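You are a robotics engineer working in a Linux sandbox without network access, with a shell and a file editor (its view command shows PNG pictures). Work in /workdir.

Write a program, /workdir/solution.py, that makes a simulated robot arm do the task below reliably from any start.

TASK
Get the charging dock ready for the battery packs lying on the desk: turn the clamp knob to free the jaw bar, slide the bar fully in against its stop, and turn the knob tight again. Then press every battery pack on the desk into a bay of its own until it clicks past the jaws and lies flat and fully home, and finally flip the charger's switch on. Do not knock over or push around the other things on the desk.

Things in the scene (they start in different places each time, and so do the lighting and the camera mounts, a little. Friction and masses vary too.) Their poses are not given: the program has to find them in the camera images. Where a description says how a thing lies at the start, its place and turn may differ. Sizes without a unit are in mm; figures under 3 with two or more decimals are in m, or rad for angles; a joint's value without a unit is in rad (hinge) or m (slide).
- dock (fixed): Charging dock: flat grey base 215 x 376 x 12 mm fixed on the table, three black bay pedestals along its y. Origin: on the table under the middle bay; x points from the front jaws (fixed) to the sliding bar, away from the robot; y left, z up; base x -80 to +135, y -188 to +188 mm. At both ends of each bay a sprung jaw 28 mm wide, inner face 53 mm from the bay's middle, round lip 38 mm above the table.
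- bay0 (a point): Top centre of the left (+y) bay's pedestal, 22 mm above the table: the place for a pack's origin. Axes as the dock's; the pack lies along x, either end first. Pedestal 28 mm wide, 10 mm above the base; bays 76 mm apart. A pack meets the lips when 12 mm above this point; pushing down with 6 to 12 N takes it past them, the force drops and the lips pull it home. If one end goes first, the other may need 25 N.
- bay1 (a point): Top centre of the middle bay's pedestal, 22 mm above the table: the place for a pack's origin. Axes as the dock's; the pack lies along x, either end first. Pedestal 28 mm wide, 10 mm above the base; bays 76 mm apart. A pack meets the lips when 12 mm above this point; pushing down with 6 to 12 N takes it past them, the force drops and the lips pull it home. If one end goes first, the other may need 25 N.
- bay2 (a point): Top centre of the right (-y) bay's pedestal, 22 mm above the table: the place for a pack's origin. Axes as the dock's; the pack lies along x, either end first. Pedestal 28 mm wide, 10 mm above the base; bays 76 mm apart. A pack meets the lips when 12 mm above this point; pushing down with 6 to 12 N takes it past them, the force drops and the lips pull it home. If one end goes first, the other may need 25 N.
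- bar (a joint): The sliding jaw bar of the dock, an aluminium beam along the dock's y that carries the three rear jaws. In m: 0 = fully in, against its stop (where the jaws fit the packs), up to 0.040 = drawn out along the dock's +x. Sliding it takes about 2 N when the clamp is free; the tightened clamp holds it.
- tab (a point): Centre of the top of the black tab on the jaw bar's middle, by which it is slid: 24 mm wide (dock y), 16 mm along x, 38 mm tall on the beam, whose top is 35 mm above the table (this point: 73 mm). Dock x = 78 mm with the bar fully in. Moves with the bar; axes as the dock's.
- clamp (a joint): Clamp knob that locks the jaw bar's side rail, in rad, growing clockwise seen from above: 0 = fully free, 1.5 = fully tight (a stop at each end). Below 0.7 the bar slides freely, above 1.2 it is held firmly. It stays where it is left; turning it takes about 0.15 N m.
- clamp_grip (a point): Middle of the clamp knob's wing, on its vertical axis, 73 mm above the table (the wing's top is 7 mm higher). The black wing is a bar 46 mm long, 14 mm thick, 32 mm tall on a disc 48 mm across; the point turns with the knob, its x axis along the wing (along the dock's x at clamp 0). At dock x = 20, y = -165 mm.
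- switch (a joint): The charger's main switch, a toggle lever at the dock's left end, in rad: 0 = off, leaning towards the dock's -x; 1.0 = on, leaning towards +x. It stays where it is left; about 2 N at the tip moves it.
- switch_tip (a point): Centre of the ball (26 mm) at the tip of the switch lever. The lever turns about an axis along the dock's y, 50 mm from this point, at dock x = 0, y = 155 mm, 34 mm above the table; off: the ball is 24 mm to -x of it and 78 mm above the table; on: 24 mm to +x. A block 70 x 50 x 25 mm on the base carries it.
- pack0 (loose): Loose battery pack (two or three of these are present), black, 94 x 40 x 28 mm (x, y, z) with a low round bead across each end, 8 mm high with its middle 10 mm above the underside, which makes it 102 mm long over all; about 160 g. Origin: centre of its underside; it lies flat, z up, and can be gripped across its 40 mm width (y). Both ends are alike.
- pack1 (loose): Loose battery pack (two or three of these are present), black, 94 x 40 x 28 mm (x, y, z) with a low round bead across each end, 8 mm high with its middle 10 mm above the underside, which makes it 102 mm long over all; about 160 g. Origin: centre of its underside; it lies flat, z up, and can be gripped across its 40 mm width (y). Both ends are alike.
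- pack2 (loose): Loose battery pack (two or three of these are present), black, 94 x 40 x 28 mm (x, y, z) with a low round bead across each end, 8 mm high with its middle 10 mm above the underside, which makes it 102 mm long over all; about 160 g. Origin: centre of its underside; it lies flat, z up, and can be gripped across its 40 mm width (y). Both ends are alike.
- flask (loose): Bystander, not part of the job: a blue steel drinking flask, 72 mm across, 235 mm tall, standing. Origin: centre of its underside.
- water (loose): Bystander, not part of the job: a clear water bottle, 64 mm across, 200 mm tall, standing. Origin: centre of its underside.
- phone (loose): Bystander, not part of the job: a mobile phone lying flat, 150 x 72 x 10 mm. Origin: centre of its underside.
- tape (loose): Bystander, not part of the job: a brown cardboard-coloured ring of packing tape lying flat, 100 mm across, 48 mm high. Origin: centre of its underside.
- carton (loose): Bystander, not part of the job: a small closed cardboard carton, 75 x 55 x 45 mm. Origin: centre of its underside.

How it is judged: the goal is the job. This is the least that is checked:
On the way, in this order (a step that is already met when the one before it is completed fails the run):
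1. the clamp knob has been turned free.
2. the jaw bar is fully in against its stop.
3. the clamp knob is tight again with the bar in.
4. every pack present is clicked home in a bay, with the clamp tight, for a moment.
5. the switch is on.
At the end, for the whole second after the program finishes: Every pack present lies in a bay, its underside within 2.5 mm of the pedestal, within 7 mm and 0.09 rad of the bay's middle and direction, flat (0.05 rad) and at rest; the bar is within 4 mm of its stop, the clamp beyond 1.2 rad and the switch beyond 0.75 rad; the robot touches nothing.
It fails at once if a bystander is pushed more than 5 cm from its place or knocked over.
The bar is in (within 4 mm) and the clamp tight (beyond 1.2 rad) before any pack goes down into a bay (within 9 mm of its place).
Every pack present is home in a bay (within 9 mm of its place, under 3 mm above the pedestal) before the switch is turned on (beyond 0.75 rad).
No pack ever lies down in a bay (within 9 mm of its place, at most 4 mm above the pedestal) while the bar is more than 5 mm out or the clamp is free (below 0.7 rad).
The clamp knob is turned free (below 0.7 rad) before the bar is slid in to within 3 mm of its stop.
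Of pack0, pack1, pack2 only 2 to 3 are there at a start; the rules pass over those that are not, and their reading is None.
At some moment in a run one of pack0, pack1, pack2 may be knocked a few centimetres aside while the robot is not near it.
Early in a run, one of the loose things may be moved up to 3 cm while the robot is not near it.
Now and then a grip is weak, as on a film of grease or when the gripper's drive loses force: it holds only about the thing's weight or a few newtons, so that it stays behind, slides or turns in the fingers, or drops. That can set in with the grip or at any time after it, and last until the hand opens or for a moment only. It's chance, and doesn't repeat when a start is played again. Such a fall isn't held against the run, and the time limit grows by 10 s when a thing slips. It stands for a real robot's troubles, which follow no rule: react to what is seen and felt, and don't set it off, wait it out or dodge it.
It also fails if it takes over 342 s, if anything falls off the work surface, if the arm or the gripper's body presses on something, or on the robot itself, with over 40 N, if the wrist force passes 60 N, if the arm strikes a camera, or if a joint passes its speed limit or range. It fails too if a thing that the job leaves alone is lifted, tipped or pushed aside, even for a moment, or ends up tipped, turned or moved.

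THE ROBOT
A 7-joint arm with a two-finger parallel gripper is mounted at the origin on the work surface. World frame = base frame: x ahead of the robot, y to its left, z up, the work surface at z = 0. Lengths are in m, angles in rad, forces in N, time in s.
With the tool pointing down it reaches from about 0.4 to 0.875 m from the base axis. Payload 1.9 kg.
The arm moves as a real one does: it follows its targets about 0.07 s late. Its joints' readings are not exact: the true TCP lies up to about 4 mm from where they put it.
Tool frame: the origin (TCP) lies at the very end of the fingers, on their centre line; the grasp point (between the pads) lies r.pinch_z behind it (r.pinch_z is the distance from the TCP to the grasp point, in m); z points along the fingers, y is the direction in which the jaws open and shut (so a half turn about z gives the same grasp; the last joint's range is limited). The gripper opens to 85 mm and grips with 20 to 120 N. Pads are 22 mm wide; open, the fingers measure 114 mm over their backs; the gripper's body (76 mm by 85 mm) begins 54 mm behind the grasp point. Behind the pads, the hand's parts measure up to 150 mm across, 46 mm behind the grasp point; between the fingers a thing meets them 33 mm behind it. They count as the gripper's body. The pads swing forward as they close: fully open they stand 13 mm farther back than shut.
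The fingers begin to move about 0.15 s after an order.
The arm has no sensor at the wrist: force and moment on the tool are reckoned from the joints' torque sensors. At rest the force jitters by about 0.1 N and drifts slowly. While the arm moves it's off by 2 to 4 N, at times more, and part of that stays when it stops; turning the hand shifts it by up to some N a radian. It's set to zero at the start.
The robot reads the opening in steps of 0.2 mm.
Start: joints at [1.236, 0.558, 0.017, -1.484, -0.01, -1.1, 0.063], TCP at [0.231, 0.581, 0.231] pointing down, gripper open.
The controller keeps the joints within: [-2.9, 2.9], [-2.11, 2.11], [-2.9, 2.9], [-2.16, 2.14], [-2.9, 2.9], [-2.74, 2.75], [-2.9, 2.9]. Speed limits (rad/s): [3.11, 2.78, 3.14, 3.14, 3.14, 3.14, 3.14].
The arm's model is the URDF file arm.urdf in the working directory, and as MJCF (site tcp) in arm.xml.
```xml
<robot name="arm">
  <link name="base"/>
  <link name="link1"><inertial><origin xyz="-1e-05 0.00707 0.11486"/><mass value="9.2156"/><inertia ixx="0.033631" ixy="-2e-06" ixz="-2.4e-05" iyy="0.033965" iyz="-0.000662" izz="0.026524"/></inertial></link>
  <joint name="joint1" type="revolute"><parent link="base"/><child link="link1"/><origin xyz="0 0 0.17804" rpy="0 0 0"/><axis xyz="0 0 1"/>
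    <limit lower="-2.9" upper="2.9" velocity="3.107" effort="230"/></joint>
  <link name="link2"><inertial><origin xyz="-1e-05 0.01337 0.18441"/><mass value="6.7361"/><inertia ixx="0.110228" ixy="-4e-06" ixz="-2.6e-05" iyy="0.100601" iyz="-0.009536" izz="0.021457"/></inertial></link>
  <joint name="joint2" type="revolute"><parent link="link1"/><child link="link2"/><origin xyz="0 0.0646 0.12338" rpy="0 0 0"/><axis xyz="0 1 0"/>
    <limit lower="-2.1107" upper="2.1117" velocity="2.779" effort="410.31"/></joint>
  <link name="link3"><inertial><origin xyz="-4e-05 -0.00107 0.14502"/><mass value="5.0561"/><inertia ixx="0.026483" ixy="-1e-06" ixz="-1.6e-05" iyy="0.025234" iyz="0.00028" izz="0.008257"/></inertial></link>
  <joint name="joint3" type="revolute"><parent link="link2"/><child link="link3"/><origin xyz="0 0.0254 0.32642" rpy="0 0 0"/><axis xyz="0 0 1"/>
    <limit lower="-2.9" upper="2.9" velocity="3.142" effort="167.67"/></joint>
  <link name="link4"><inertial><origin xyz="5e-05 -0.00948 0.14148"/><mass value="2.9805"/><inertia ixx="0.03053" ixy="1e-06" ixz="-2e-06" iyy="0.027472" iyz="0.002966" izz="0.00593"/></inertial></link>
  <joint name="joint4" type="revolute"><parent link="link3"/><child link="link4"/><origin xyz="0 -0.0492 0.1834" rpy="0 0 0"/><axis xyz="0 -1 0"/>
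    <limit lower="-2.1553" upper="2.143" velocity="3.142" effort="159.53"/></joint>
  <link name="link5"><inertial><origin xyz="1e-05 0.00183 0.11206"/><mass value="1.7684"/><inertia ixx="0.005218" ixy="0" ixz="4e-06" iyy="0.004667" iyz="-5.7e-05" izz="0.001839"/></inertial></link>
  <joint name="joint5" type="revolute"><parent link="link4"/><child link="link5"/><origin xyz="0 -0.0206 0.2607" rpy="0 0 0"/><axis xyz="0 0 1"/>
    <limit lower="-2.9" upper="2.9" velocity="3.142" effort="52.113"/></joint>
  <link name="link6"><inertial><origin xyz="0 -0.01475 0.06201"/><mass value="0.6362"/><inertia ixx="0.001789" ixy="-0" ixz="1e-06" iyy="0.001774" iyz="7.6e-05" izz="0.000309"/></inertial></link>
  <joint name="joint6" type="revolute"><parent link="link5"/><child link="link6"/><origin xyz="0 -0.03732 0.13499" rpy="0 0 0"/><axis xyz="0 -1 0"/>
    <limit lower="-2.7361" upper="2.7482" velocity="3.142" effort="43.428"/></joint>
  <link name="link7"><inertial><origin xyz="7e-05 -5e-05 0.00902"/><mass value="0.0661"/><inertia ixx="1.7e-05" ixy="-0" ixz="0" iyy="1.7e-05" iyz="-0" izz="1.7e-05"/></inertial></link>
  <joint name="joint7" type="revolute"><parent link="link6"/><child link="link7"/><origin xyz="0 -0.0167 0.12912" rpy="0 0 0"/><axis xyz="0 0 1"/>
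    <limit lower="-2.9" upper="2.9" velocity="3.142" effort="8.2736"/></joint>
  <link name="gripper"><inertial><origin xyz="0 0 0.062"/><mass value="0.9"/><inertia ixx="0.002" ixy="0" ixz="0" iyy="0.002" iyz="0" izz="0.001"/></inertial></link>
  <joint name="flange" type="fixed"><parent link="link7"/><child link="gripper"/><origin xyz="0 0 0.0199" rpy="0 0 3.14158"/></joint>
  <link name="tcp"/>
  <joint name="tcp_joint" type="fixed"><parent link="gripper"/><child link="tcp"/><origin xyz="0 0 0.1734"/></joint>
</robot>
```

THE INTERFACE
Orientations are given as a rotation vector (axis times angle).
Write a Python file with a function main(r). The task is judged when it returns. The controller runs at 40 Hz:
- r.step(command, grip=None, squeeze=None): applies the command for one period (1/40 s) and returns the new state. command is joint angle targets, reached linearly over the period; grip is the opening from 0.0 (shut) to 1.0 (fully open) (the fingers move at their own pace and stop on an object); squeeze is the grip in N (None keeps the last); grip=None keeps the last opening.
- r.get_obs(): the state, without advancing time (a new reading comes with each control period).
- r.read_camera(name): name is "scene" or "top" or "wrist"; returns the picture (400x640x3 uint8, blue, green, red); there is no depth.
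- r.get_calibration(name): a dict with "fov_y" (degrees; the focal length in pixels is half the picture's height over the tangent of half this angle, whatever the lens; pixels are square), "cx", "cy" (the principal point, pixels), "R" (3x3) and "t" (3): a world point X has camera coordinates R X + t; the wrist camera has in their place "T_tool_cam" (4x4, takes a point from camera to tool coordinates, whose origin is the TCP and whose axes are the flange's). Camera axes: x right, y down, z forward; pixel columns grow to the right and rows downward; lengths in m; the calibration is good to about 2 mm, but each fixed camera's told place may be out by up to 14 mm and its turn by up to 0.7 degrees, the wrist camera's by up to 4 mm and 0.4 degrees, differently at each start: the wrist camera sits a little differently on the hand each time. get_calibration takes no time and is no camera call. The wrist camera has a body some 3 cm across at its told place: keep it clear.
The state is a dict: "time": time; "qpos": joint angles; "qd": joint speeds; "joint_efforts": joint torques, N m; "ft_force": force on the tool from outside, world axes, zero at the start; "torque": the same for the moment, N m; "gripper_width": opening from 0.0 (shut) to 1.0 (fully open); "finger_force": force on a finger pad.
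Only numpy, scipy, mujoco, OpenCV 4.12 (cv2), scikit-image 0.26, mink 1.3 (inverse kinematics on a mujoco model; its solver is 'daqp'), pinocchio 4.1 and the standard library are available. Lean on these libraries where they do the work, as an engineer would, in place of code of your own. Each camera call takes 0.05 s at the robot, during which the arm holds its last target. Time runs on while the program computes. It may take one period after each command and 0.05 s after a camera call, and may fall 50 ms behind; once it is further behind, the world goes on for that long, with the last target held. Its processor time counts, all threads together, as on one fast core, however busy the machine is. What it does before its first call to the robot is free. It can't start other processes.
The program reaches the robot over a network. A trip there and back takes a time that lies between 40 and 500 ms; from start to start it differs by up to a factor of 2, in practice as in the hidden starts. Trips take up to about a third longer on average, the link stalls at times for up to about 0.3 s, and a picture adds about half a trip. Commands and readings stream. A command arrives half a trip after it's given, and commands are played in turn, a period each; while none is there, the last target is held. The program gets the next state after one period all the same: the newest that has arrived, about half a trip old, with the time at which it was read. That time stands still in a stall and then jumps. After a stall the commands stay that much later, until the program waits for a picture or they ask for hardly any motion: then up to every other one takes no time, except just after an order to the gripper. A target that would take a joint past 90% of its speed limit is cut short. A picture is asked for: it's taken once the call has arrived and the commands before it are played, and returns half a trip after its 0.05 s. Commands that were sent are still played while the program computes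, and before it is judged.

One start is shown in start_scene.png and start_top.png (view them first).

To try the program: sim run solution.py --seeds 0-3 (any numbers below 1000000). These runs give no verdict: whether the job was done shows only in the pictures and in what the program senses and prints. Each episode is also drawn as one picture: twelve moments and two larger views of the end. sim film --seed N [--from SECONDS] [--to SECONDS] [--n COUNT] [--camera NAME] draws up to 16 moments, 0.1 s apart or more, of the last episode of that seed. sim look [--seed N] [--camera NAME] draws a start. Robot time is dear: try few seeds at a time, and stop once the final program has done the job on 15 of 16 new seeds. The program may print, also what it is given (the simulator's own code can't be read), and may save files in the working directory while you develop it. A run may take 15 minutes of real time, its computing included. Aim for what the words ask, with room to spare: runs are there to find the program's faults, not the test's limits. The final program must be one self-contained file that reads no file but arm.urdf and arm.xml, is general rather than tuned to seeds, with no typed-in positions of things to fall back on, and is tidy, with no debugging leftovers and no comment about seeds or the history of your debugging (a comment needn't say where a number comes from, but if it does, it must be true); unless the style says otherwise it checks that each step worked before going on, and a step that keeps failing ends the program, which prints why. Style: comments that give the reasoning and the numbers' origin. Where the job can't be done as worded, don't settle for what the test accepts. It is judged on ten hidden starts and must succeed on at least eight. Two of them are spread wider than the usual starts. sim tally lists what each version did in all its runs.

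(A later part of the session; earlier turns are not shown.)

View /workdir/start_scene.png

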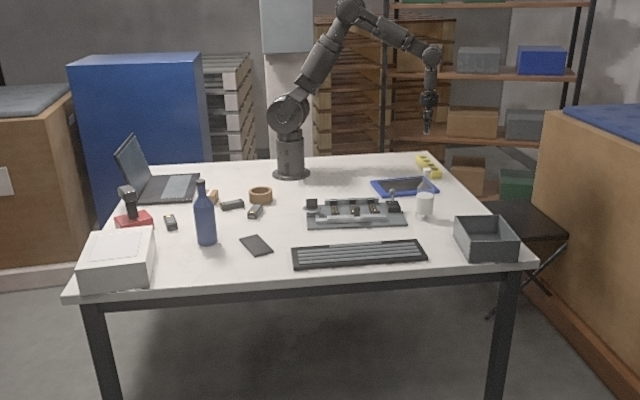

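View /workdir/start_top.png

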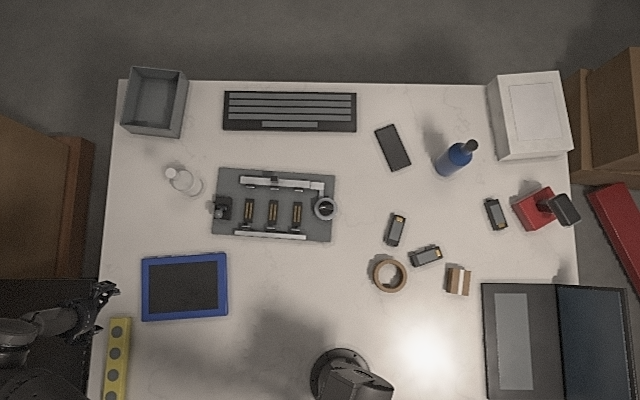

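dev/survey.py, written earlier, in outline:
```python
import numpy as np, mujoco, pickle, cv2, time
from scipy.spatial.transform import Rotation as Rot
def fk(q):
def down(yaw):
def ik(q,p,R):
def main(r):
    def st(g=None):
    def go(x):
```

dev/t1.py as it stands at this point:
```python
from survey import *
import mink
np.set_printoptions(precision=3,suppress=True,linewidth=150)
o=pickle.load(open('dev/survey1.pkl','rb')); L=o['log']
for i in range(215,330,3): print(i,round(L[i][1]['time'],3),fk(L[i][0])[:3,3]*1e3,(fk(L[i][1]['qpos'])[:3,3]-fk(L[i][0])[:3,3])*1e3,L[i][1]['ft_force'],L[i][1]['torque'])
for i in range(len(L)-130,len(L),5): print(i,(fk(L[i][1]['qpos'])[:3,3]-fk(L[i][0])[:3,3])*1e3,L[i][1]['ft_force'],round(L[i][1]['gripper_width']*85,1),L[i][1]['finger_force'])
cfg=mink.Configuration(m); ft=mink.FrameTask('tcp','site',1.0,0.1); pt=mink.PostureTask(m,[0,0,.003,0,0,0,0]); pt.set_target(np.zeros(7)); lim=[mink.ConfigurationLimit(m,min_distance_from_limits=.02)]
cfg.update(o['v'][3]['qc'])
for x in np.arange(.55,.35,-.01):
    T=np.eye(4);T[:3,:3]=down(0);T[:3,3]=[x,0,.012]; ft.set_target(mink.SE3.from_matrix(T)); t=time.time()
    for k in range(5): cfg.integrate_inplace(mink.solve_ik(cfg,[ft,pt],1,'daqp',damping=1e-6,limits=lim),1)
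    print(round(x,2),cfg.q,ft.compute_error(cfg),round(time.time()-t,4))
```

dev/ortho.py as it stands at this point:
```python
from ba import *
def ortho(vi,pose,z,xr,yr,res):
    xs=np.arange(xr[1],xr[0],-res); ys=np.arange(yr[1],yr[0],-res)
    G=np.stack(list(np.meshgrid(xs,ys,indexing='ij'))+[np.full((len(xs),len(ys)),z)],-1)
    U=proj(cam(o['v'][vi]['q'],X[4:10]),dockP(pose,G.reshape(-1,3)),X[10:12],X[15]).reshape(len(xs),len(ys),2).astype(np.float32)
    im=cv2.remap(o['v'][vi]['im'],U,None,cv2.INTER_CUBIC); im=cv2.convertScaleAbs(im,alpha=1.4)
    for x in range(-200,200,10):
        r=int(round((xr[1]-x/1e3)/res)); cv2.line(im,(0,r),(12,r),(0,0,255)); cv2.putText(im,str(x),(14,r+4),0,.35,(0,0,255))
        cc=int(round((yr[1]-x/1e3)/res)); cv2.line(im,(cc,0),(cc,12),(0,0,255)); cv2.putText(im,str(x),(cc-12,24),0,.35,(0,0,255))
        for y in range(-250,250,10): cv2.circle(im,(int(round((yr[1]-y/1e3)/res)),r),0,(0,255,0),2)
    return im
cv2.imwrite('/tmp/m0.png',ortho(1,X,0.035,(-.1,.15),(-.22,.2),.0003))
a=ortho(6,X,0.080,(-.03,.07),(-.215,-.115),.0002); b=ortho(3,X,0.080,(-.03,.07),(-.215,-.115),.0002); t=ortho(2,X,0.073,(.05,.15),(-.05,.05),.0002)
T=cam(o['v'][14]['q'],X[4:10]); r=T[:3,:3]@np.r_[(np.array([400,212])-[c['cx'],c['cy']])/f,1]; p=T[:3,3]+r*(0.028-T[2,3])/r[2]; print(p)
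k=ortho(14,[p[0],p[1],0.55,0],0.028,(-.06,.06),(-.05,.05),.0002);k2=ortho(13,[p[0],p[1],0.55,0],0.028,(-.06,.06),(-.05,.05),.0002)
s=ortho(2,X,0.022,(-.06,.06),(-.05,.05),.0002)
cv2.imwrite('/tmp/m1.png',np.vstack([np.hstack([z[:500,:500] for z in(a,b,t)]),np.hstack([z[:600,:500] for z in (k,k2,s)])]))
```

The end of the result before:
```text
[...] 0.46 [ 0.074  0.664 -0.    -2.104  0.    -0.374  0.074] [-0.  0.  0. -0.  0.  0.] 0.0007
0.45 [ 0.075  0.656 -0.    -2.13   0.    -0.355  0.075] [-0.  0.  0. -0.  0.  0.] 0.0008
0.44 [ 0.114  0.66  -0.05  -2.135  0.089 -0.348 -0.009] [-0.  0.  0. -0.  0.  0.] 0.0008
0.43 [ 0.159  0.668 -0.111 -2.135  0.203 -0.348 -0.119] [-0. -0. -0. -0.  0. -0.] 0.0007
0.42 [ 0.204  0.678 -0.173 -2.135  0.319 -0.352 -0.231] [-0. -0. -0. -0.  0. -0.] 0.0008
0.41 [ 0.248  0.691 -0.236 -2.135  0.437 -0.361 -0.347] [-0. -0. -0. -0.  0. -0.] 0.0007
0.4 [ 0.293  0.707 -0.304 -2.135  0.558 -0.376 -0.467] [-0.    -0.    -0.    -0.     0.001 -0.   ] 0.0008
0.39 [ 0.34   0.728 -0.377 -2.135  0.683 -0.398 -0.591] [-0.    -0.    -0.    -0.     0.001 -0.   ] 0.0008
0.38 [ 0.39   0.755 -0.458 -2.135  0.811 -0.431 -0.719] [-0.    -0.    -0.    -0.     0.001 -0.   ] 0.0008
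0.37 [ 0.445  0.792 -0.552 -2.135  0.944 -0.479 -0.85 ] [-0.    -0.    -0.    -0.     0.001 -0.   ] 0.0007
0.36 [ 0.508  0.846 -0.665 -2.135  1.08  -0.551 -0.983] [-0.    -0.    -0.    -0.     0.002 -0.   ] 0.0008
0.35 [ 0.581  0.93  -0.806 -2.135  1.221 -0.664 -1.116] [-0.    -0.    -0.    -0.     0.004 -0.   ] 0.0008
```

```bash
cd /workdir; cat > dev/a_head.py <<'E'
"""Ready the charging dock, click the battery packs into it and switch it on.

The top camera (about 3 mm a pixel, its place known to 14 mm) only says where to look.
All that is touched is measured with the wrist camera, by fitting a model's edges to the
picture. That camera's mount is recalibrated on the dock first, because a pack's body
clears the jaws' lips by less than a millimetre. Each step is checked by eye afterwards
and tried again if it did not work.

Units are m, rad, N and s. Numbers marked "given" come from the task's description,
those marked "measured" were read off rectified camera pictures.
"""
import itertools

import cv2
import mink
import mujoco
import numpy as np
from scipy.ndimage import distance_transform_edt
from scipy.optimize import least_squares
from scipy.spatial.transform import Rotation

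cv2.setNumThreads(1)                # all threads' time is charged, so more gain nothing
inv, norm = np.linalg.inv, np.linalg.norm

DT = 1 / 40
FULL_OPEN = 0.085

# The dock, in its own frame (given).
BAY_Y = (0.076, 0.0, -0.076)
BAY_Z = 0.022
LIP_RISE = 0.012                    # a pack meets the lips this far above its place
KNOB_XY, KNOB_TOP, KNOB_TIGHT = (0.020, -0.165), 0.080, 1.5
TAB_X, TAB_TOP = 0.078, 0.073
SWITCH_PIVOT, SWITCH_LEVER, BALL_RADIUS = (0.0, 0.155, 0.034), 0.050, 0.013

PACK_SIZE = np.array([0.094, 0.040, 0.028])     # given
PACK_WIDTH, PACK_HEIGHT = PACK_SIZE[1:]

SAFE_Z = 0.27                       # fingertips 35 mm above the tallest thing, the flask
DOCK_Z = 0.125                      # and 28 mm above the dock's tallest part, the switch


class Failure(Exception):
    """The job cannot go on."""


class Setback(Exception):
    """This try at a step went wrong; another may work."""


# ---------------------------------------------------------------- geometry

def pose(x=0.0, y=0.0, z=0.0, yaw=0.0, pitch=0.0, roll=0.0):
    """A 4x4 transform, or a stack of them if any argument is an array."""
    v = np.stack(np.broadcast_arrays(x, y, z, yaw, pitch, roll), -1).astype(float)
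    T = np.tile(np.eye(4), v.shape[:-1] + (1, 1))
    T[..., :3, :3] = Rotation.from_euler("ZYX", v[..., 3:]).as_matrix()
    T[..., :3, 3] = v[..., :3]
    return T


def coords(T):
    """The inverse of pose()."""
    return np.r_[T[:3, 3], Rotation.from_matrix(T[:3, :3]).as_euler("ZYX")]


def apply(T, points):
    return np.asarray(points) @ np.swapaxes(T[..., :3, :3], -1, -2) + T[..., None, :3, 3]


def at_height(T, z):
    return pose(z=z - T[2, 3]) @ T


def apart(A, B):
    """Distance between two poses, seen from above."""
    return norm(A[:2, 3] - B[:2, 3])


def tilt(T):
    return np.arccos(np.clip(T[2, 2], -1, 1))


def wrap(angle):
    return (angle + np.pi) % (2 * np.pi) - np.pi


DOWN = pose(roll=np.pi)             # turns an upright frame into a tool pointing down


def hand_coords(T):
    """coords() of a tool pose with the yaw kept within half a turn of the arm's bearing,
    so that a straight line between two of these never crosses the last joint's stop."""
    c = coords(T @ DOWN)
    bearing = np.arctan2(c[1], c[0])
    c[3] = bearing + wrap(c[3] - bearing)
    return c


def hand_boxes(opening):
    """The gripper as boxes (x, y and z range) in the tool frame. The sizes are the given
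    ones; the linkage's thickness and the knuckles' size are estimates."""
    h = opening / 2
    back = 0.013 * (opening / FULL_OPEN) ** 3       # the pads swing back on an arc
    side = [((-0.013, 0.013), (h, h + 0.0145), (-0.038 - back, -back)),             # finger
            ((-0.020, 0.020), (0.005, h + 0.0325), (-0.075, -0.038 - back)),        # linkage
            ((-0.016, 0.016), (0.005, 0.068), (-0.110, -0.075))]                    # knuckle
    body = ((-0.038, 0.038), (-0.043, 0.043), (-0.110, -0.073))
    return side + [(x, (-y[1], -y[0]), z) for x, y, z in side] + [body]


# ---------------------------------------------------------------- pictures

GREY, WARM = 0, 1                   # channels of View.channels


def sample(image, uv, outside=0):
    """The image's values at pixel positions uv, an array (rows, columns, 2)."""
    return cv2.remap(image, uv.astype(np.float32), None, cv2.INTER_LINEAR,
                     borderValue=(outside,) * 4)


class View:
    """A picture and the camera it was taken with (T: camera to world)."""

    def __init__(self, image, calibration, T):
        self.image, self.T = image, T
        self.focal = image.shape[0] / 2 / np.tan(np.radians(calibration["fov_y"]) / 2)
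        self.centre = np.array([calibration["cx"], calibration["cy"]])
        self.clear = np.ones(image.shape[:2], np.float32)       # 0 where the hand hides it
        smooth = cv2.GaussianBlur(image.astype(np.float32), (0, 0), 0.7)
        # WARM makes gold stand out against every grey, also when glare bleaches it.
        self.channels = np.dstack([smooth.mean(2), smooth[..., 2] - 0.7 * smooth[..., 0]])
        # For template matching: logarithms, so that the light's strength and tint are offsets.
        log = np.log(smooth + 20)
        self.looks = np.dstack([log.mean(2), 2 * (log[..., 2] - log[..., 0])])

    def project(self, points):
        X = (points - self.T[:3, 3]) @ self.T[:3, :3]
        return X[..., :2] / np.maximum(X[..., 2:], 0.005) * self.focal + self.centre

    def shows(self, uv):
        return sample(self.clear, uv) > 0.99

    def hide_hand(self, tool, opening):
        for box in hand_boxes(opening):
            corners = self.project(apply(tool, list(itertools.product(*box))))
            cv2.fillConvexPoly(self.clear, cv2.convexHull(corners.astype(np.int32)), 0)
        self.clear = cv2.erode(self.clear, np.ones((9, 9)))


# Templates for the rough search: rectangles (x range, y range, look), painted in turn; the
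# first is the whole template. A look is (log brightness, log warmth) as in View.looks,
# roughly as measured and relative to the table.
TABLE, BLACK, SLATE, METAL, GOLD = (0, 0), (-0.7, 0), (-0.35, 0), (0.05, 0), (-0.15, 1.1)
PACK_LOOK = [((-0.057, 0.057), (-0.031, 0.031), TABLE),
             ((-0.048, 0.048), (-0.022, 0.022), BLACK),
             ((-0.031, 0.031), (-0.015, 0.015), SLATE),
             ((0.031, 0.043), (-0.010, 0.010), GOLD)]
STRIP_Y = [y + s for y in BAY_Y for s in (0.006, -0.006)]       # gold contacts (measured)
BAYS_LOOK = ([((-0.044, 0.044), (-0.110, 0.110), SLATE)]
             + [((-0.038, 0.038), (y - 0.014, y + 0.014), BLACK) for y in BAY_Y]
             + [((-0.025, 0.025), (y - 0.002, y + 0.002), GOLD) for y in STRIP_Y])
DOCK_LOOK = [((-0.100, 0.155), (-0.208, 0.208), TABLE),
             ((-0.080, 0.135), (-0.188, 0.188), SLATE),
             ((-0.078, -0.066), (-0.109, 0.109), METAL),
             ((0.080, 0.105), (-0.150, 0.109), METAL),
             ((-0.035, 0.035), (0.130, 0.180), BLACK),
             ((0.000, 0.040), (-0.185, -0.145), BLACK)] + BAYS_LOOK[1:]


def search(view, look, z, centre, radius, yaws, cell, count=1):
    """The best matches [(correlation, pose on the table)] of a template lying at height z,
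    within about `radius` of `centre`, on a grid of the given cell size."""
    low, high = np.array(look[0][:2]).T
    size = np.round((high - low) / cell).astype(int)
    template = np.zeros((*(size * 8), 2), np.float32)           # painted 8 times finer
    template[:] = look[0][2]
    for xs, ys, value in look[1:]:
        (a, c), (b, d) = np.round((np.array([xs, ys]).T - low) / cell * 8).astype(int)
        template[a:b, c:d] = value
    template = cv2.resize(template, size[::-1], interpolation=cv2.INTER_AREA)
    template = cv2.GaussianBlur(template, (0, 0), 0.7)
    xs, ys = (np.arange(a - radius, b + radius, cell) + cell / 2 for a, b in zip(low, high))
    corners = np.float32([[0, 0], [len(ys) - 1, 0], [0, len(xs) - 1], [len(ys) - 1, len(xs) - 1]])
    plane = [(xs[int(row)], ys[int(column)], z) for column, row in corners]
    found = []
    for yaw in yaws:
        frame = pose(*centre, 0, yaw)
        warp = cv2.getPerspectiveTransform(np.float32(view.project(apply(frame, plane))), corners)
        flat = cv2.warpPerspective(view.looks, warp, (len(ys), len(xs)),
                                   borderMode=cv2.BORDER_REPLICATE)
        score = cv2.matchTemplate(flat, template, cv2.TM_CCOEFF_NORMED)
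        shown = cv2.warpPerspective(view.clear, warp, (len(ys), len(xs)))
        score *= shown[size[0] // 2:, size[1] // 2:][:score.shape[0], :score.shape[1]]
        for _ in range(count):
            _, best, _, (column, row) = cv2.minMaxLoc(score)
            found.append((best, frame @ pose(row * cell - radius, column * cell - radius)))
            cv2.circle(score, (column, row), int(PACK_WIDTH / cell), 0, -1)
    kept = []
    for score, T in sorted(found, key=lambda match: -match[0]):
        if len(kept) < count and all(apart(T, other) > 0.9 * PACK_WIDTH for _, other in kept):
            kept.append((score, T))
    return kept


# Models for the exact fit: points on edges. `along` is the edge's direction and `out` points
# away from the patch it bounds; `sign` is +1 if the patch is the brighter side, -1 if the
# darker, 0 if unknown. A point shows when just one of its two `faces` is turned to the
# camera, which covers both a solid's outline and a flat mark (whose second face is zero).
EDGE = np.dtype([("at", float, 3), ("along", float, 3), ("out", float, 3),
                 ("faces", float, (2, 3)), ("channel", int), ("sign", float), ("weight", float)])
AXES = np.eye(3)


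def edge(middle, along, length, out, faces, channel, sign, weight=1.0):
    n = int(np.clip(length / 0.003, 4, 12))
    return np.array([(middle + s * length * along, along, out, faces, channel, sign, weight)
                     for s in np.linspace(-0.38, 0.38, n)], EDGE)       # corners are blurred


def mark(middle, size, channel, sign):
    """The edges of a level rectangle."""
    return np.concatenate([
        edge(middle + s * size[i] / 2 * AXES[i], AXES[1 - i], size[1 - i], s * AXES[i],
             (AXES[2], np.zeros(3)), channel, sign) for i in (0, 1) for s in (1, -1)])


def outline(middle, size):
    """The outline of a dark block. Its edges are rounded, which takes about 1.5 mm off its
    size in the pictures (measured) and makes them count for less than a mark's."""
    half = (np.array(size) - 0.0015) / 2
    return np.concatenate([
        edge(middle + s * half[i] * AXES[i] + t * half[j] * AXES[j], AXES[k], size[k],
             s * AXES[i] + t * AXES[j], (s * AXES[i], t * AXES[j]), GREY, -1, 0.4)
        for i, j, k in ((0, 1, 2), (1, 2, 0), (2, 0, 1)) for s in (1, -1) for t in (1, -1)])


# The marks' sizes are measured: the pedestals' gold strips, the beam, the white line on the
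# knob's wing, and the grey label and gold patch on a pack.
STRIP_EDGES = np.concatenate([mark((0, y, BAY_Z), (0.050, 0.004), WARM, 1) for y in STRIP_Y])
BAR_EDGES = np.concatenate([mark((0.074, 0, 0.035), (0.022, 0.217), GREY, 1),
                            mark((TAB_X, 0, TAB_TOP), (0.015, 0.023), GREY, -1)])
KNOB_EDGES = np.concatenate([mark((-0.012, 0, KNOB_TOP), (0.016, 0.0024), GREY, 1),
                             outline((0, 0, KNOB_TOP - 0.016), (0.046, 0.014, 0.032))])
PACK_MARKS = np.concatenate([mark((0, 0, PACK_HEIGHT), (0.062, 0.030), GREY, 1),
                             mark((0.037, 0, PACK_HEIGHT), (0.012, 0.020), WARM, 1)])
PACK_OUTLINE = outline((0, 0, PACK_HEIGHT / 2), PACK_SIZE)
PACK_EDGES = np.concatenate([PACK_MARKS, PACK_OUTLINE])


def draw(view, T, edges):
    """Pixel positions, outward normals and visibility of the edges, for a stack of poses."""
    turn = np.swapaxes(T[:, :3, :3], 1, 2)
    points = apply(T, edges["at"])
    uv = view.project(points)
    along = view.project(points + 1e-4 * edges["along"] @ turn) - uv
    out = view.project(points + 1e-4 * edges["out"] @ turn) - uv
    normal = along[..., ::-1] * (1, -1) / (norm(along, axis=-1, keepdims=True) + 1e-12)
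    normal *= np.sign((normal * out).sum(-1, keepdims=True))
    sight = (view.T[:3, 3] - points) @ T[:, :3, :3]
    facing = np.einsum("pni,nfi->pnf", sight, edges["faces"]) > 0
    return uv, normal, (facing[..., 0] != facing[..., 1]) & view.shows(uv)


def step_across(view, uv, normal, edges, gap=1.0):
    """The relative step in brightness over 2 * gap pixels, positive if as the model expects."""
    inner, outer = (np.where(edges["channel"] == GREY, v[..., GREY], v[..., WARM]) for v in
                    (sample(view.channels, uv + s * gap * normal) for s in (-1, 1)))
    step = (inner - outer) / (np.abs(inner + outer) / 2 + 20)
    return np.where(edges["sign"] == 0, np.abs(step), step * edges["sign"])


def support(view, T, edges, gap=1.2):
    """For each pose, how well the picture bears out the model's edges: about 1 if all the
    visible ones are there, about 0 at a random place. Few visible points score low."""
    uv, normal, shown = draw(view, T.reshape(-1, 4, 4), edges)
    evidence = np.tanh(step_across(view, uv, normal, edges, gap) / 0.08)
    return (evidence * shown).sum(1) / (shown.sum(1) + 3)


def trace(view, T, edges, reach):
    """Find each edge point in the picture, within `reach` pixels of where T puts it.
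    Returns a function from a pose to the weighted errors in pixels."""
    uv, normal, shown = (a[0] for a in draw(view, T[None], edges))
    offsets = np.arange(-reach, reach + 0.01, 0.25)[:, None]
    steps = step_across(view, uv + offsets[..., None] * normal, normal, edges)
    peak = (steps * np.exp(-(offsets / reach) ** 2)).argmax(0)      # nearer is likelier
    keep = shown & (steps[peak, np.arange(len(uv))] > 0.03)
    # The edge lies at the centroid of the step's peak.
    mass = np.clip(steps, 0, None) ** 2 * (np.abs(offsets - offsets[peak, 0]) <= 1.5) + 1e-12
    seen = (uv + ((mass * offsets).sum(0) / mass.sum(0))[:, None] * normal)[keep]
    normal, edges = normal[keep], edges[keep]
    return lambda P: ((view.project(apply(P, edges["at"])) - seen) * normal).sum(1) * edges["weight"]


def fit(views, guess, edges, spread, reaches=(6, 3, 2)):
    """Refine a pose. `spread` is how far each of its six coordinates (in the thing's own
    frame) may be expected to be off; it holds what the pictures leave open."""
    x = np.zeros(6)
    for reach in reaches:
        traces = [trace(view, guess @ pose(*x * spread), edges, reach) for view in views]

        def errors(x):
            T = guess @ pose(*x * spread)
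            return np.concatenate([t(T) for t in traces] + [x])
        x = least_squares(errors, x, loss="soft_l1", f_scale=0.4, max_nfev=12).x
    return guess @ pose(*x * spread)


ON_PLANE = np.array([0.01, 0.01, 0.002, 0.1, 0.005, 0.005])      # spreads for fit()
ANYHOW = np.array([0.01, 0.01, 0.01, 0.1, 0.1, 0.05])


def calibrate(views, tools, mount, rough):
    """The dock's pose and the wrist camera's mount, from views with the hand turned several
    ways: an error in the mount turns with the hand, so the two can be told apart."""
    traces = []
    for view in views:
        yaws = coords(rough)[3] + np.arange(-0.09, 0.1, 0.02)
        _, T = search(view, BAYS_LOOK, BAY_Z, rough[:2, 3], 0.02, yaws, 0.001)[0]
        T = fit([view], T, STRIP_EDGES, ON_PLANE, (4, 2))
        if support(view, T, STRIP_EDGES)[0] > 0.6:
            traces.append(trace(view, T, STRIP_EDGES, 2))
    if len(traces) < len(views) - 1:
        raise Setback("the wrist camera does not make out the dock's contact strips")

    def unpack(x):      # the mount's spreads are about half its given bounds, 4 mm and 0.4 degrees
        return (rough @ pose(*x[:2] * 0.01, 0, x[2] * 0.05),
                mount @ pose(*x[3:6] * 0.0025, *x[6:] * 0.004))

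    def errors(x):
        dock, camera = unpack(x)
        for view, tool in zip(views, tools):
            view.T = tool @ camera
        # A view's ~200 points share one error in the arm's pose, hence the prior's weight.
        return np.concatenate([t(dock) for t in traces] + [3 * x[3:]])
    solution = least_squares(errors, np.zeros(9))
    return (*unpack(solution.x), np.sqrt(np.mean(solution.fun[:-6] ** 2)))


def best_of(values, scores, what):
    if scores.max() < 0.4:
        raise Setback(f"the wrist camera does not make out the {what}")
    return float(np.median(values[scores > scores.max() - 0.03]))       # the peak's top is flat


def read_knob(view, dock):
    angles = np.arange(-0.2, 1.75, 0.01)
    return best_of(angles, support(view, dock @ pose(*KNOB_XY, 0, -angles), KNOB_EDGES), "knob")


def read_bar(view, dock):
    slides = np.arange(-0.005, 0.045, 0.0002)
    return best_of(slides, support(view, dock @ pose(slides), BAR_EDGES), "bar")


def read_switch(view, dock):
    """The lever's angle, from the ball's outline: a circle square to the line of sight."""
    turn = np.linspace(0, 2 * np.pi, 40, endpoint=False)
    circle = np.array([(BALL_RADIUS * np.array([c, s, 0]), (-s, c, 0), (c, s, 0),
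                        (AXES[2], np.zeros(3)), GREY, 0, 1)
                       for c, s in zip(np.cos(turn), np.sin(turn))], EDGE)
    angles = np.arange(-0.1, 1.1, 0.01)
    balls = dock @ pose(*SWITCH_PIVOT, pitch=angles - 0.5) @ pose(z=SWITCH_LEVER)
    for ball in balls:
        ball[:3, :3] = Rotation.align_vectors(view.T[:3, 3] - ball[:3, 3], AXES[2])[0].as_matrix()
    return best_of(angles, support(view, balls, circle), "switch")


E
cat > dev/t2.py <<'E'
import sys,time,pickle; sys.path.insert(0,'dev')
from a_head import *
from survey import fk
np.set_printoptions(precision=4,suppress=True,linewidth=150)
o=pickle.load(open('dev/survey1.pkl','rb')); ct=o['cal']['top']; cw=o['cal']['wrist']
T=np.eye(4);T[:3,:3]=ct['R'];T[:3,3]=ct['t'];T=inv(T)
for s in range(48):
    t=time.time();v=View(cv2.imread(f'dev/tops/{s}.png'),ct,T)
    d=search(v,DOCK_LOOK,0.02,(0.55,0),0.45,np.arange(-1.2,1.21,.06),.005,2)
    p=search(v,PACK_LOOK,0.025,(0.5,0),0.62,np.arange(0,2*np.pi,np.pi/18),.003,6)
    print(s,round(d[0][0],2),coords(d[0][1])[[0,1,3]],[(round(a,2),*np.round(b[:2,3],2).tolist()) for a,b in p[:5]],round(time.time()-t,2))
    if s==1: rough=d[0][1]
def wv(i,m):
    a=o['v'][i]; v=View(a['im'],cw,fk(a['q'])@m); v.hide_hand(fk(a['q']),a['w']*.085); return v
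m=cw['T_tool_cam']
sc,rough=search(wv(0,m),DOCK_LOOK,0.02,rough[:2,3],0.05,coords(rough)[3]+np.arange(-.1,.11,.02),.002)[0]; print(sc,coords(rough))
for idx in [(1,2,3,7,9),(0,2,6,9),(0,3,5,8),(2,7,9,6,8)]:
    t=time.time();dock,mm,rms=calibrate([wv(i,m) for i in idx],[fk(o['v'][i]['q']) for i in idx],m,rough); print(coords(dock),coords(inv(m)@mm),rms,time.time()-t)
for i in range(14):
    v=wv(i,mm); out=[]
    for fn in(read_knob,read_bar,read_switch):
        try: out.append(round(fn(v,dock),4))
        except Setback: out.append(None)
    print(i,out)
ims=[]
for i in (11,12,13,14,15,16):
    v=wv(i,mm); t=time.time()
    for sc,P in search(v,PACK_LOOK,0.028,fk(o['v'][i]['q'])[:2,3],0.3,np.arange(0,2*np.pi,np.pi/24),.002,4):
        A=fit([v],P,PACK_EDGES,ON_PLANE); B=fit([v],A,PACK_EDGES,ANYHOW)
        print(i,round(sc,2),coords(A)[:4],support(v,A,PACK_MARKS),support(v,A,PACK_OUTLINE),coords(B))
    print(time.time()-t)
    im=v.image.copy(); im[v.clear<.5,2]+=60; ims.append(im)
cv2.imwrite('/tmp/m0.png',np.hstack(ims[3:]))
E
OMP_NUM_THREADS=1 python dev/t2.py
```

View /tmp/m0.png

```text
0 0.66 [ 0.5755  0.1122 -0.18  ] [(0.78, 0.61, -0.22), (0.76, 0.45, -0.47), (0.72, 0.51, -0.34), (0.54, 0.79, 0.02), (0.52, 0.79, 0.37)] 1.23
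1 0.83 [0.5348 0.1395 0.18  ] [(0.86, 0.6, -0.22), (0.84, 0.44, -0.33), (0.78, 0.46, -0.48), (0.56, 0.77, 0.02), (0.54, 0.78, 0.62)] 1.51
2 0.68 [ 0.4615  0.1838 -0.18  ] [(0.85, 0.37, -0.29), (0.81, 0.5, -0.15), (0.72, 0.62, -0.13), (0.58, 0.79, 0.35), (0.54, 0.78, 0.02)] 1.67
3 0.68 [0.61 0.14 0.  ] [(0.83, 0.46, -0.33), (0.81, 0.46, -0.08), (0.61, 0.8, 0.01), (0.59, 0.81, 0.32), (0.55, 0.8, -0.03)] 1.57
4 0.79 [ 0.5424  0.1538 -0.18  ] [(0.8, 0.5, -0.19), (0.79, 0.47, -0.31), (0.56, 0.71, -0.51), (0.52, 0.84, -0.5), (0.52, 0.48, -0.7)] 1.67
5 0.67 [ 0.5384  0.2381 -0.12  ] [(0.83, 0.66, -0.14), (0.83, 0.47, -0.33), (0.82, 0.51, -0.04), (0.57, 0.79, 0.02), (0.54, 0.79, 0.06)] 1.68
6 0.83 [ 0.4415  0.1117 -0.06  ] [(0.84, 0.51, -0.24), (0.8, 0.37, -0.19), (0.77, 0.56, -0.35), (0.55, 0.49, -0.69), (0.55, 0.79, 0.36)] 1.58
7 0.6 [ 0.5701  0.0832 -0.12  ] [(0.79, 0.43, -0.25), (0.72, 0.47, -0.38), (0.7, 0.59, -0.36), (0.6, 0.77, -0.01), (0.56, 0.79, 0.32)] 1.59
8 0.74 [0.5516 0.1403 0.06  ] [(0.76, 0.45, -0.14), (0.73, 0.42, -0.4), (0.72, 0.47, -0.22), (0.55, 0.22, -0.39), (0.55, 0.78, 0.02)] 1.63
9 0.75 [0.435  0.0768 0.12  ] [(0.81, 0.62, -0.21), (0.8, 0.42, -0.32), (0.55, 0.77, 0.05), (0.53, 0.07, -0.42), (0.53, 0.04, -0.01)] 1.57
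10 0.76 [ 0.538  0.241 -0.18 ] [(0.87, 0.64, -0.18), (0.87, 0.51, -0.05), (0.84, 0.37, -0.28), (0.55, 0.8, 0.01), (0.53, 0.92, 0.35)] 1.56
11 0.78 [ 0.4834  0.1087 -0.18  ] [(0.78, 0.36, -0.19), (0.78, 0.49, -0.34), (0.58, 0.72, -0.51), (0.55, 0.82, -0.5), (0.54, 0.77, -0.0)] 1.5
12 0.6 [ 0.5216  0.2653 -0.12  ] [(0.68, 0.59, -0.18), (0.57, 0.47, -0.31), (0.56, 0.11, -0.4), (0.56, 0.78, 0.02), (0.55, 0.79, 0.36)] 1.69
13 0.67 [ 0.5803  0.1676 -0.12  ] [(0.85, 0.5, -0.11), (0.81, 0.53, -0.3), (0.55, 0.79, 0.01), (0.54, 0.01, -0.42), (0.54, 0.79, 0.35)] 1.54
14 0.55 [0.5504 0.1603 0.06  ] [(0.63, 0.44, -0.35), (0.62, 0.82, 0.36), (0.61, 0.8, 0.04), (0.55, 0.72, -0.14), (0.55, 0.81, 0.32)] 1.49
15 0.58 [ 0.538   0.2243 -0.24  ] [(0.71, 0.53, -0.06), (0.7, 0.48, -0.3), (0.6, 0.79, -0.0), (0.55, 0.23, -0.43), (0.55, 0.8, 0.33)] 1.45
16 0.71 [ 0.559   0.1497 -0.06  ] [(0.74, 0.62, -0.23), (0.74, 0.42, -0.12), (0.59, 0.79, 0.57), (0.59, 0.77, 0.0), (0.58, 0.39, -0.49)] 1.61
17 0.8 [ 0.5394  0.1624 -0.12  ] [(0.82, 0.52, -0.27), (0.81, 0.37, -0.22), (0.8, 0.42, -0.4), (0.55, 0.79, -0.01), (0.53, 0.79, 0.03)] 1.57
18 0.83 [ 0.5453  0.2122 -0.24  ] [(0.85, 0.61, -0.19), (0.83, 0.47, -0.19), (0.77, 0.59, -0.34), (0.56, 0.81, 0.33), (0.53, 0.51, -0.71)] 1.69
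19 0.65 [ 0.5455  0.0872 -0.18  ] [(0.71, 0.59, -0.21), (0.62, 0.4, -0.33), (0.62, 0.55, -0.34), (0.56, 0.78, 0.36), (0.55, 0.77, 0.02)] 1.63
20 0.78 [0.57  0.075 0.   ] [(0.77, 0.56, -0.19), (0.76, 0.37, -0.29), (0.56, 0.79, 0.03), (0.55, 0.24, -0.4), (0.54, 0.29, -0.23)] 1.55
21 0.57 [ 0.4794  0.2263 -0.18  ] [(0.8, 0.5, -0.28), (0.78, 0.52, -0.17), (0.74, 0.63, -0.17), (0.63, 0.77, 0.03), (0.61, 0.78, 0.38)] 1.56
22 0.57 [0.505  0.0824 0.06  ] [(0.76, 0.47, -0.37), (0.75, 0.64, -0.22), (0.74, 0.52, -0.2), (0.64, 0.78, -0.0), (0.56, 0.23, -0.45)] 1.6
23 0.7 [ 0.516   0.1485 -0.18  ] [(0.78, 0.45, -0.35), (0.61, 0.8, 0.0), (0.58, 0.62, -0.2), (0.57, 0.84, -0.5), (0.56, 0.8, 0.04)] 1.57
24 0.7 [ 0.4749  0.0847 -0.06  ] [(0.83, 0.57, -0.34), (0.78, 0.42, -0.34), (0.77, 0.58, -0.16), (0.55, 0.79, 0.33), (0.54, 0.77, -0.01)] 1.56
25 0.7 [ 0.5307  0.0963 -0.06  ] [(0.7, 0.52, -0.4), (0.67, 0.54, -0.17), (0.63, 0.8, 0.02), (0.62, 0.8, 0.33), (0.57, 0.66, -0.22)] 1.53
26 0.81 [0.4788 0.1009 0.06  ] [(0.81, 0.5, -0.27), (0.78, 0.42, -0.37), (0.54, 0.9, 0.33), (0.53, 0.8, 0.31), (0.52, 0.79, -0.0)] 1.62
27 0.57 [ 0.5733  0.1936 -0.12  ] [(0.76, 0.54, -0.28), (0.75, 0.43, -0.36), (0.71, 0.5, -0.07), (0.6, 0.81, 0.33), (0.58, 0.8, -0.01)] 1.57
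28 0.57 [ 0.5397  0.1261 -0.24  ] [(0.65, 0.6, -0.33), (0.64, 0.4, -0.23), (0.62, 0.76, -0.0), (0.58, 0.77, 0.33), (0.56, 0.21, -0.43)] 1.51
29 0.7 [ 0.5158  0.0972 -0.06  ] [(0.78, 0.44, -0.22), (0.72, 0.64, -0.18), (0.66, 0.47, -0.49), (0.62, 0.78, -0.01), (0.62, 0.78, 0.31)] 1.6
30 0.68 [0.5105 0.1579 0.06  ] [(0.65, 0.57, -0.14), (0.61, 0.47, -0.22), (0.59, 0.23, -0.43), (0.58, 0.03, -0.44), (0.56, 0.77, 0.02)] 1.39
31 0.81 [ 0.4882  0.139  -0.06  ] [(0.83, 0.53, -0.13), (0.78, 0.56, -0.25), (0.75, 0.46, -0.37), (0.55, 0.69, -0.48), (0.55, 0.76, 0.02)] 1.64
32 0.75 [ 0.4705  0.0949 -0.06  ] [(0.79, 0.46, -0.32), (0.79, 0.62, -0.27), (0.57, 0.81, 0.02), (0.55, 0.81, 0.37), (0.53, 0.81, 0.06)] 1.52
33 0.74 [ 0.5495  0.2468 -0.12  ] [(0.82, 0.53, -0.29), (0.77, 0.49, -0.48), (0.58, 0.81, -0.01), (0.53, 0.82, 0.34), (0.52, 0.81, 0.03)] 1.64
34 0.61 [0.46 0.15 0.  ] [(0.8, 0.44, -0.25), (0.6, 0.77, 0.01), (0.55, 0.79, 0.35), (0.55, 0.22, -0.41), (0.54, 0.77, 0.05)] 1.68
35 0.7 [0.5357 0.2464 0.18  ] [(0.79, 0.65, -0.16), (0.74, 0.53, -0.32), (0.54, 0.78, 0.35), (0.54, 0.23, -0.44), (0.52, 0.11, -0.44)] 1.65
36 0.71 [ 0.5463  0.1054 -0.06  ] [(0.83, 0.5, -0.3), (0.74, 0.58, -0.18), (0.74, 0.39, -0.46), (0.62, 0.8, 0.37), (0.56, 0.8, 0.33)] 1.64
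37 0.81 [0.5642 0.1812 0.06  ] [(0.85, 0.56, -0.25), (0.8, 0.42, -0.5), (0.79, 0.6, -0.1), (0.54, 0.77, -0.0), (0.54, 0.78, 0.34)] 1.7
38 0.64 [0.595 0.135 0.   ] [(0.76, 0.43, -0.49), (0.74, 0.42, -0.1), (0.61, 0.8, -0.01), (0.57, 0.81, 0.33), (0.55, 0.23, -0.43)] 1.46
39 0.59 [ 0.5481  0.1354 -0.06  ] [(0.67, 0.44, -0.21), (0.64, 0.42, -0.42), (0.6, 0.54, -0.25), (0.6, 0.79, 0.36), (0.58, 0.78, 0.02)] 1.67
40 0.71 [ 0.5268  0.2634 -0.18  ] [(0.82, 0.56, -0.35), (0.77, 0.57, -0.22), (0.73, 0.37, -0.26), (0.55, 0.77, -0.0), (0.54, 0.77, 0.33)] 1.62
41 0.61 [0.5652 0.2083 0.12  ] [(0.8, 0.43, -0.2), (0.78, 0.56, -0.24), (0.61, 0.81, 0.36), (0.58, 0.8, 0.32), (0.58, 0.8, 0.01)] 1.71
42 0.66 [0.5732 0.1967 0.06  ] [(0.71, 0.53, -0.24), (0.68, 0.57, -0.13), (0.68, 0.47, -0.38), (0.59, 0.8, 0.02), (0.57, 0.82, 0.36)] 1.66
43 0.73 [0.5866 0.1555 0.12  ] [(0.79, 0.53, -0.38), (0.77, 0.57, -0.2), (0.68, 0.68, -0.1), (0.56, 0.79, 0.0), (0.53, 0.57, 0.53)] 1.62
44 0.54 [0.5122 0.1966 0.24  ] [(0.77, 0.58, -0.31), (0.74, 0.47, -0.41), (0.6, 0.78, 0.35), (0.59, 0.77, 0.05), (0.55, 0.77, 0.3)] 1.57
45 0.73 [0.5862 0.2008 0.12  ] [(0.82, 0.49, -0.09), (0.8, 0.47, -0.33), (0.55, 0.79, -0.0), (0.52, 0.57, 0.46), (0.51, 0.23, -0.45)] 1.6
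46 0.7 [0.5181 0.1133 0.06  ] [(0.78, 0.57, -0.32), (0.73, 0.48, -0.15), (0.54, 0.81, 0.01), (0.54, 0.81, 0.35), (0.52, 0.02, -0.42)] 1.57
47 0.62 [ 0.5717  0.1384 -0.12  ] [(0.77, 0.46, -0.24), (0.74, 0.57, -0.21), (0.69, 0.49, -0.35), (0.62, 0.8, 0.01), (0.58, 0.8, 0.05)] 1.63
0.7095357775688171 [0.5373 0.1237 0.     0.16   0.     0.    ]
[0.5434 0.1208 0.     0.1785 0.     0.    ] [ 0.0027 -0.0027  0.0015  0.0005  0.0004  0.0036] 0.3461362389911682 0.7281210422515869
[0.543  0.1214 0.     0.1694 0.     0.    ] [ 0.0025 -0.0031  0.0017  0.0078 -0.0007  0.0007] 0.4284492321018568 0.5629234313964844
[0.5433 0.1206 0.     0.1775 0.     0.    ] [ 0.0025 -0.003   0.0016  0.0012  0.0015  0.0012] 0.33777160677015317 0.5448298454284668
[0.5431 0.121  0.     0.1735 0.     0.    ] [ 0.0027 -0.0038  0.0019  0.005  -0.0001 -0.0014] 0.6047762025526644 0.6217162609100342
0 [1.5, 0.0145, 0.005]
1 [1.45, 0.014, -0.02]
2 [1.475, 0.0146, -0.0]
3 [1.41, 0.0152, None]
4 [None, 0.0143, 0.005]
5 [None, 0.0132, 0.43]
6 [1.01, 0.0146, None]
7 [None, 0.0136, None]
8 [None, 0.0142, None]
9 [None, 0.0145, None]
10 [None, None, 0.005]
11 [None, 0.0143, -0.0]
12 [None, None, None]
13 [None, 0.0146, None]
11 0.69 [ 0.6161 -0.2413 -0.003  -2.4789] [0.7986] [0.823] [ 0.6167 -0.2414 -0.0031 -2.4691  0.0202  0.0165]
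11 0.55 [ 0.4446 -0.3556  0.0001  0.6487] [0.8058] [0.755] [ 0.4462 -0.3528  0.0031  0.661  -0.0218 -0.0072]
11 0.45 [0.5135 0.1809 0.0127 0.2383] [-0.0512] [0.4795] [ 0.5146  0.1716  0.0205  0.2163  0.0463 -0.3538]
11 0.45 [0.5238 0.1113 0.0034 0.3067] [-0.1336] [0.4038] [ 0.5275  0.0984  0.0209  0.1982 -0.0033 -0.473 ]
1.5823571681976318
12 0.85 [ 0.6161 -0.2397 -0.002  -2.4812] [0.7245] [0.9415] [ 0.6143 -0.2413  0.0006 -2.4817 -0.0867  0.0026]
12 0.85 [ 0.445  -0.3556 -0.0008  0.6434] [0.7289] [0.9171] [ 0.4475 -0.3542  0.0035  0.6434 -0.0555 -0.0077]
12 0.75 [ 0.4677 -0.5062 -0.0003  0.5378] [0.7794] [0.8911] [ 0.4694 -0.5034  0.0039  0.55   -0.0404  0.0058]
12 0.46 [0.5396 0.0251 0.0078 0.2427] [0.3654] [0.312] [ 0.5411  0.017   0.0156  0.2059 -0.0203 -0.2961]
1.5185084342956543
13 0.89 [ 0.6154 -0.2402 -0.0034 -2.4812] [0.7305] [0.8521] [ 0.6184 -0.2384  0.0033 -2.4798  0.0837  0.0185]
13 0.73 [ 0.4451 -0.3554  0.0003  0.6449] [0.6727] [0.8399] [ 0.4476 -0.3537  0.0006  0.6453 -0.0605 -0.0029]
13 0.7 [ 0.4675 -0.5059  0.0004  0.5354] [0.8528] [0.8197] [ 0.4695 -0.5029  0.004   0.5417 -0.019   0.0081]
13 0.47 [ 0.7464 -0.2985 -0.0001  3.0231] [0.1155] [0.7326] [ 0.7475 -0.2988 -0.0007  3.0366  0.0836 -0.0001]
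1.6312777996063232
14 0.88 [ 0.6162 -0.2385 -0.0007 -2.4723] [0.7602] [0.7425] [ 0.617  -0.238   0.0006 -2.4642  0.0418  0.0153]
14 0.38 [ 0.7452 -0.2887 -0.0005  3.0679] [-0.0492] [0.4454] [ 0.7483 -0.291   0.0006  3.072   0.0737  0.0729]
14 0.38 [ 0.6369 -0.0439 -0.0008 -2.783 ] [-0.0138] [0.1799] [ 0.6303 -0.0424 -0.0167 -2.709  -0.1973  0.0856]
14 0.31 [ 0.5988 -0.0504  0.0003 -1.2281] [-0.1423] [0.098] [ 0.6013 -0.0533  0.0058 -1.2596 -0.0491 -0.0096]
1.6468539237976074
15 0.75 [ 0.6164 -0.2396 -0.0004 -2.473 ] [0.7667] [0.7326] [ 0.6172 -0.2385  0.0014 -2.4655  0.0433  0.0002]
15 0.37 [ 0.7451 -0.287   0.0027  3.0391] [-0.0362] [0.2885] [ 0.7478 -0.2894  0.0074  3.0481  0.101   0.1603]
15 0.36 [ 0.641  -0.058   0.     -2.3499] [-0.007] [0.3608] [ 0.6401 -0.0588  0.0004 -2.3066  0.0038  0.0011]
15 0.36 [ 0.6052 -0.0534  0.0019 -0.8811] [-0.1411] [0.2205] [ 0.6028 -0.056   0.0055 -0.8781  0.0066 -0.119 ]
1.4785957336425781
16 0.71 [ 0.6159 -0.2397  0.0005 -2.478 ] [0.9114] [0.6713] [ 0.613  -0.2416  0.0012 -2.4997 -0.106  -0.0067]
16 0.37 [ 0.747  -0.2864  0.0005  2.9298] [0.0006] [0.2728] [ 0.7505 -0.2863  0.0039  2.9489  0.2052  0.0066]
16 0.36 [ 0.6411 -0.0589 -0.0002 -2.3243] [0.0262] [0.4402] [ 0.6406 -0.059  -0.0011 -2.2977  0.0046  0.0021]
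16 0.36 [ 0.6057 -0.0538  0.0049 -0.915 ] [-0.0611] [0.1864] [ 0.604  -0.056   0.0072 -0.8932  0.0475 -0.1049]
1.5330615043640137
```

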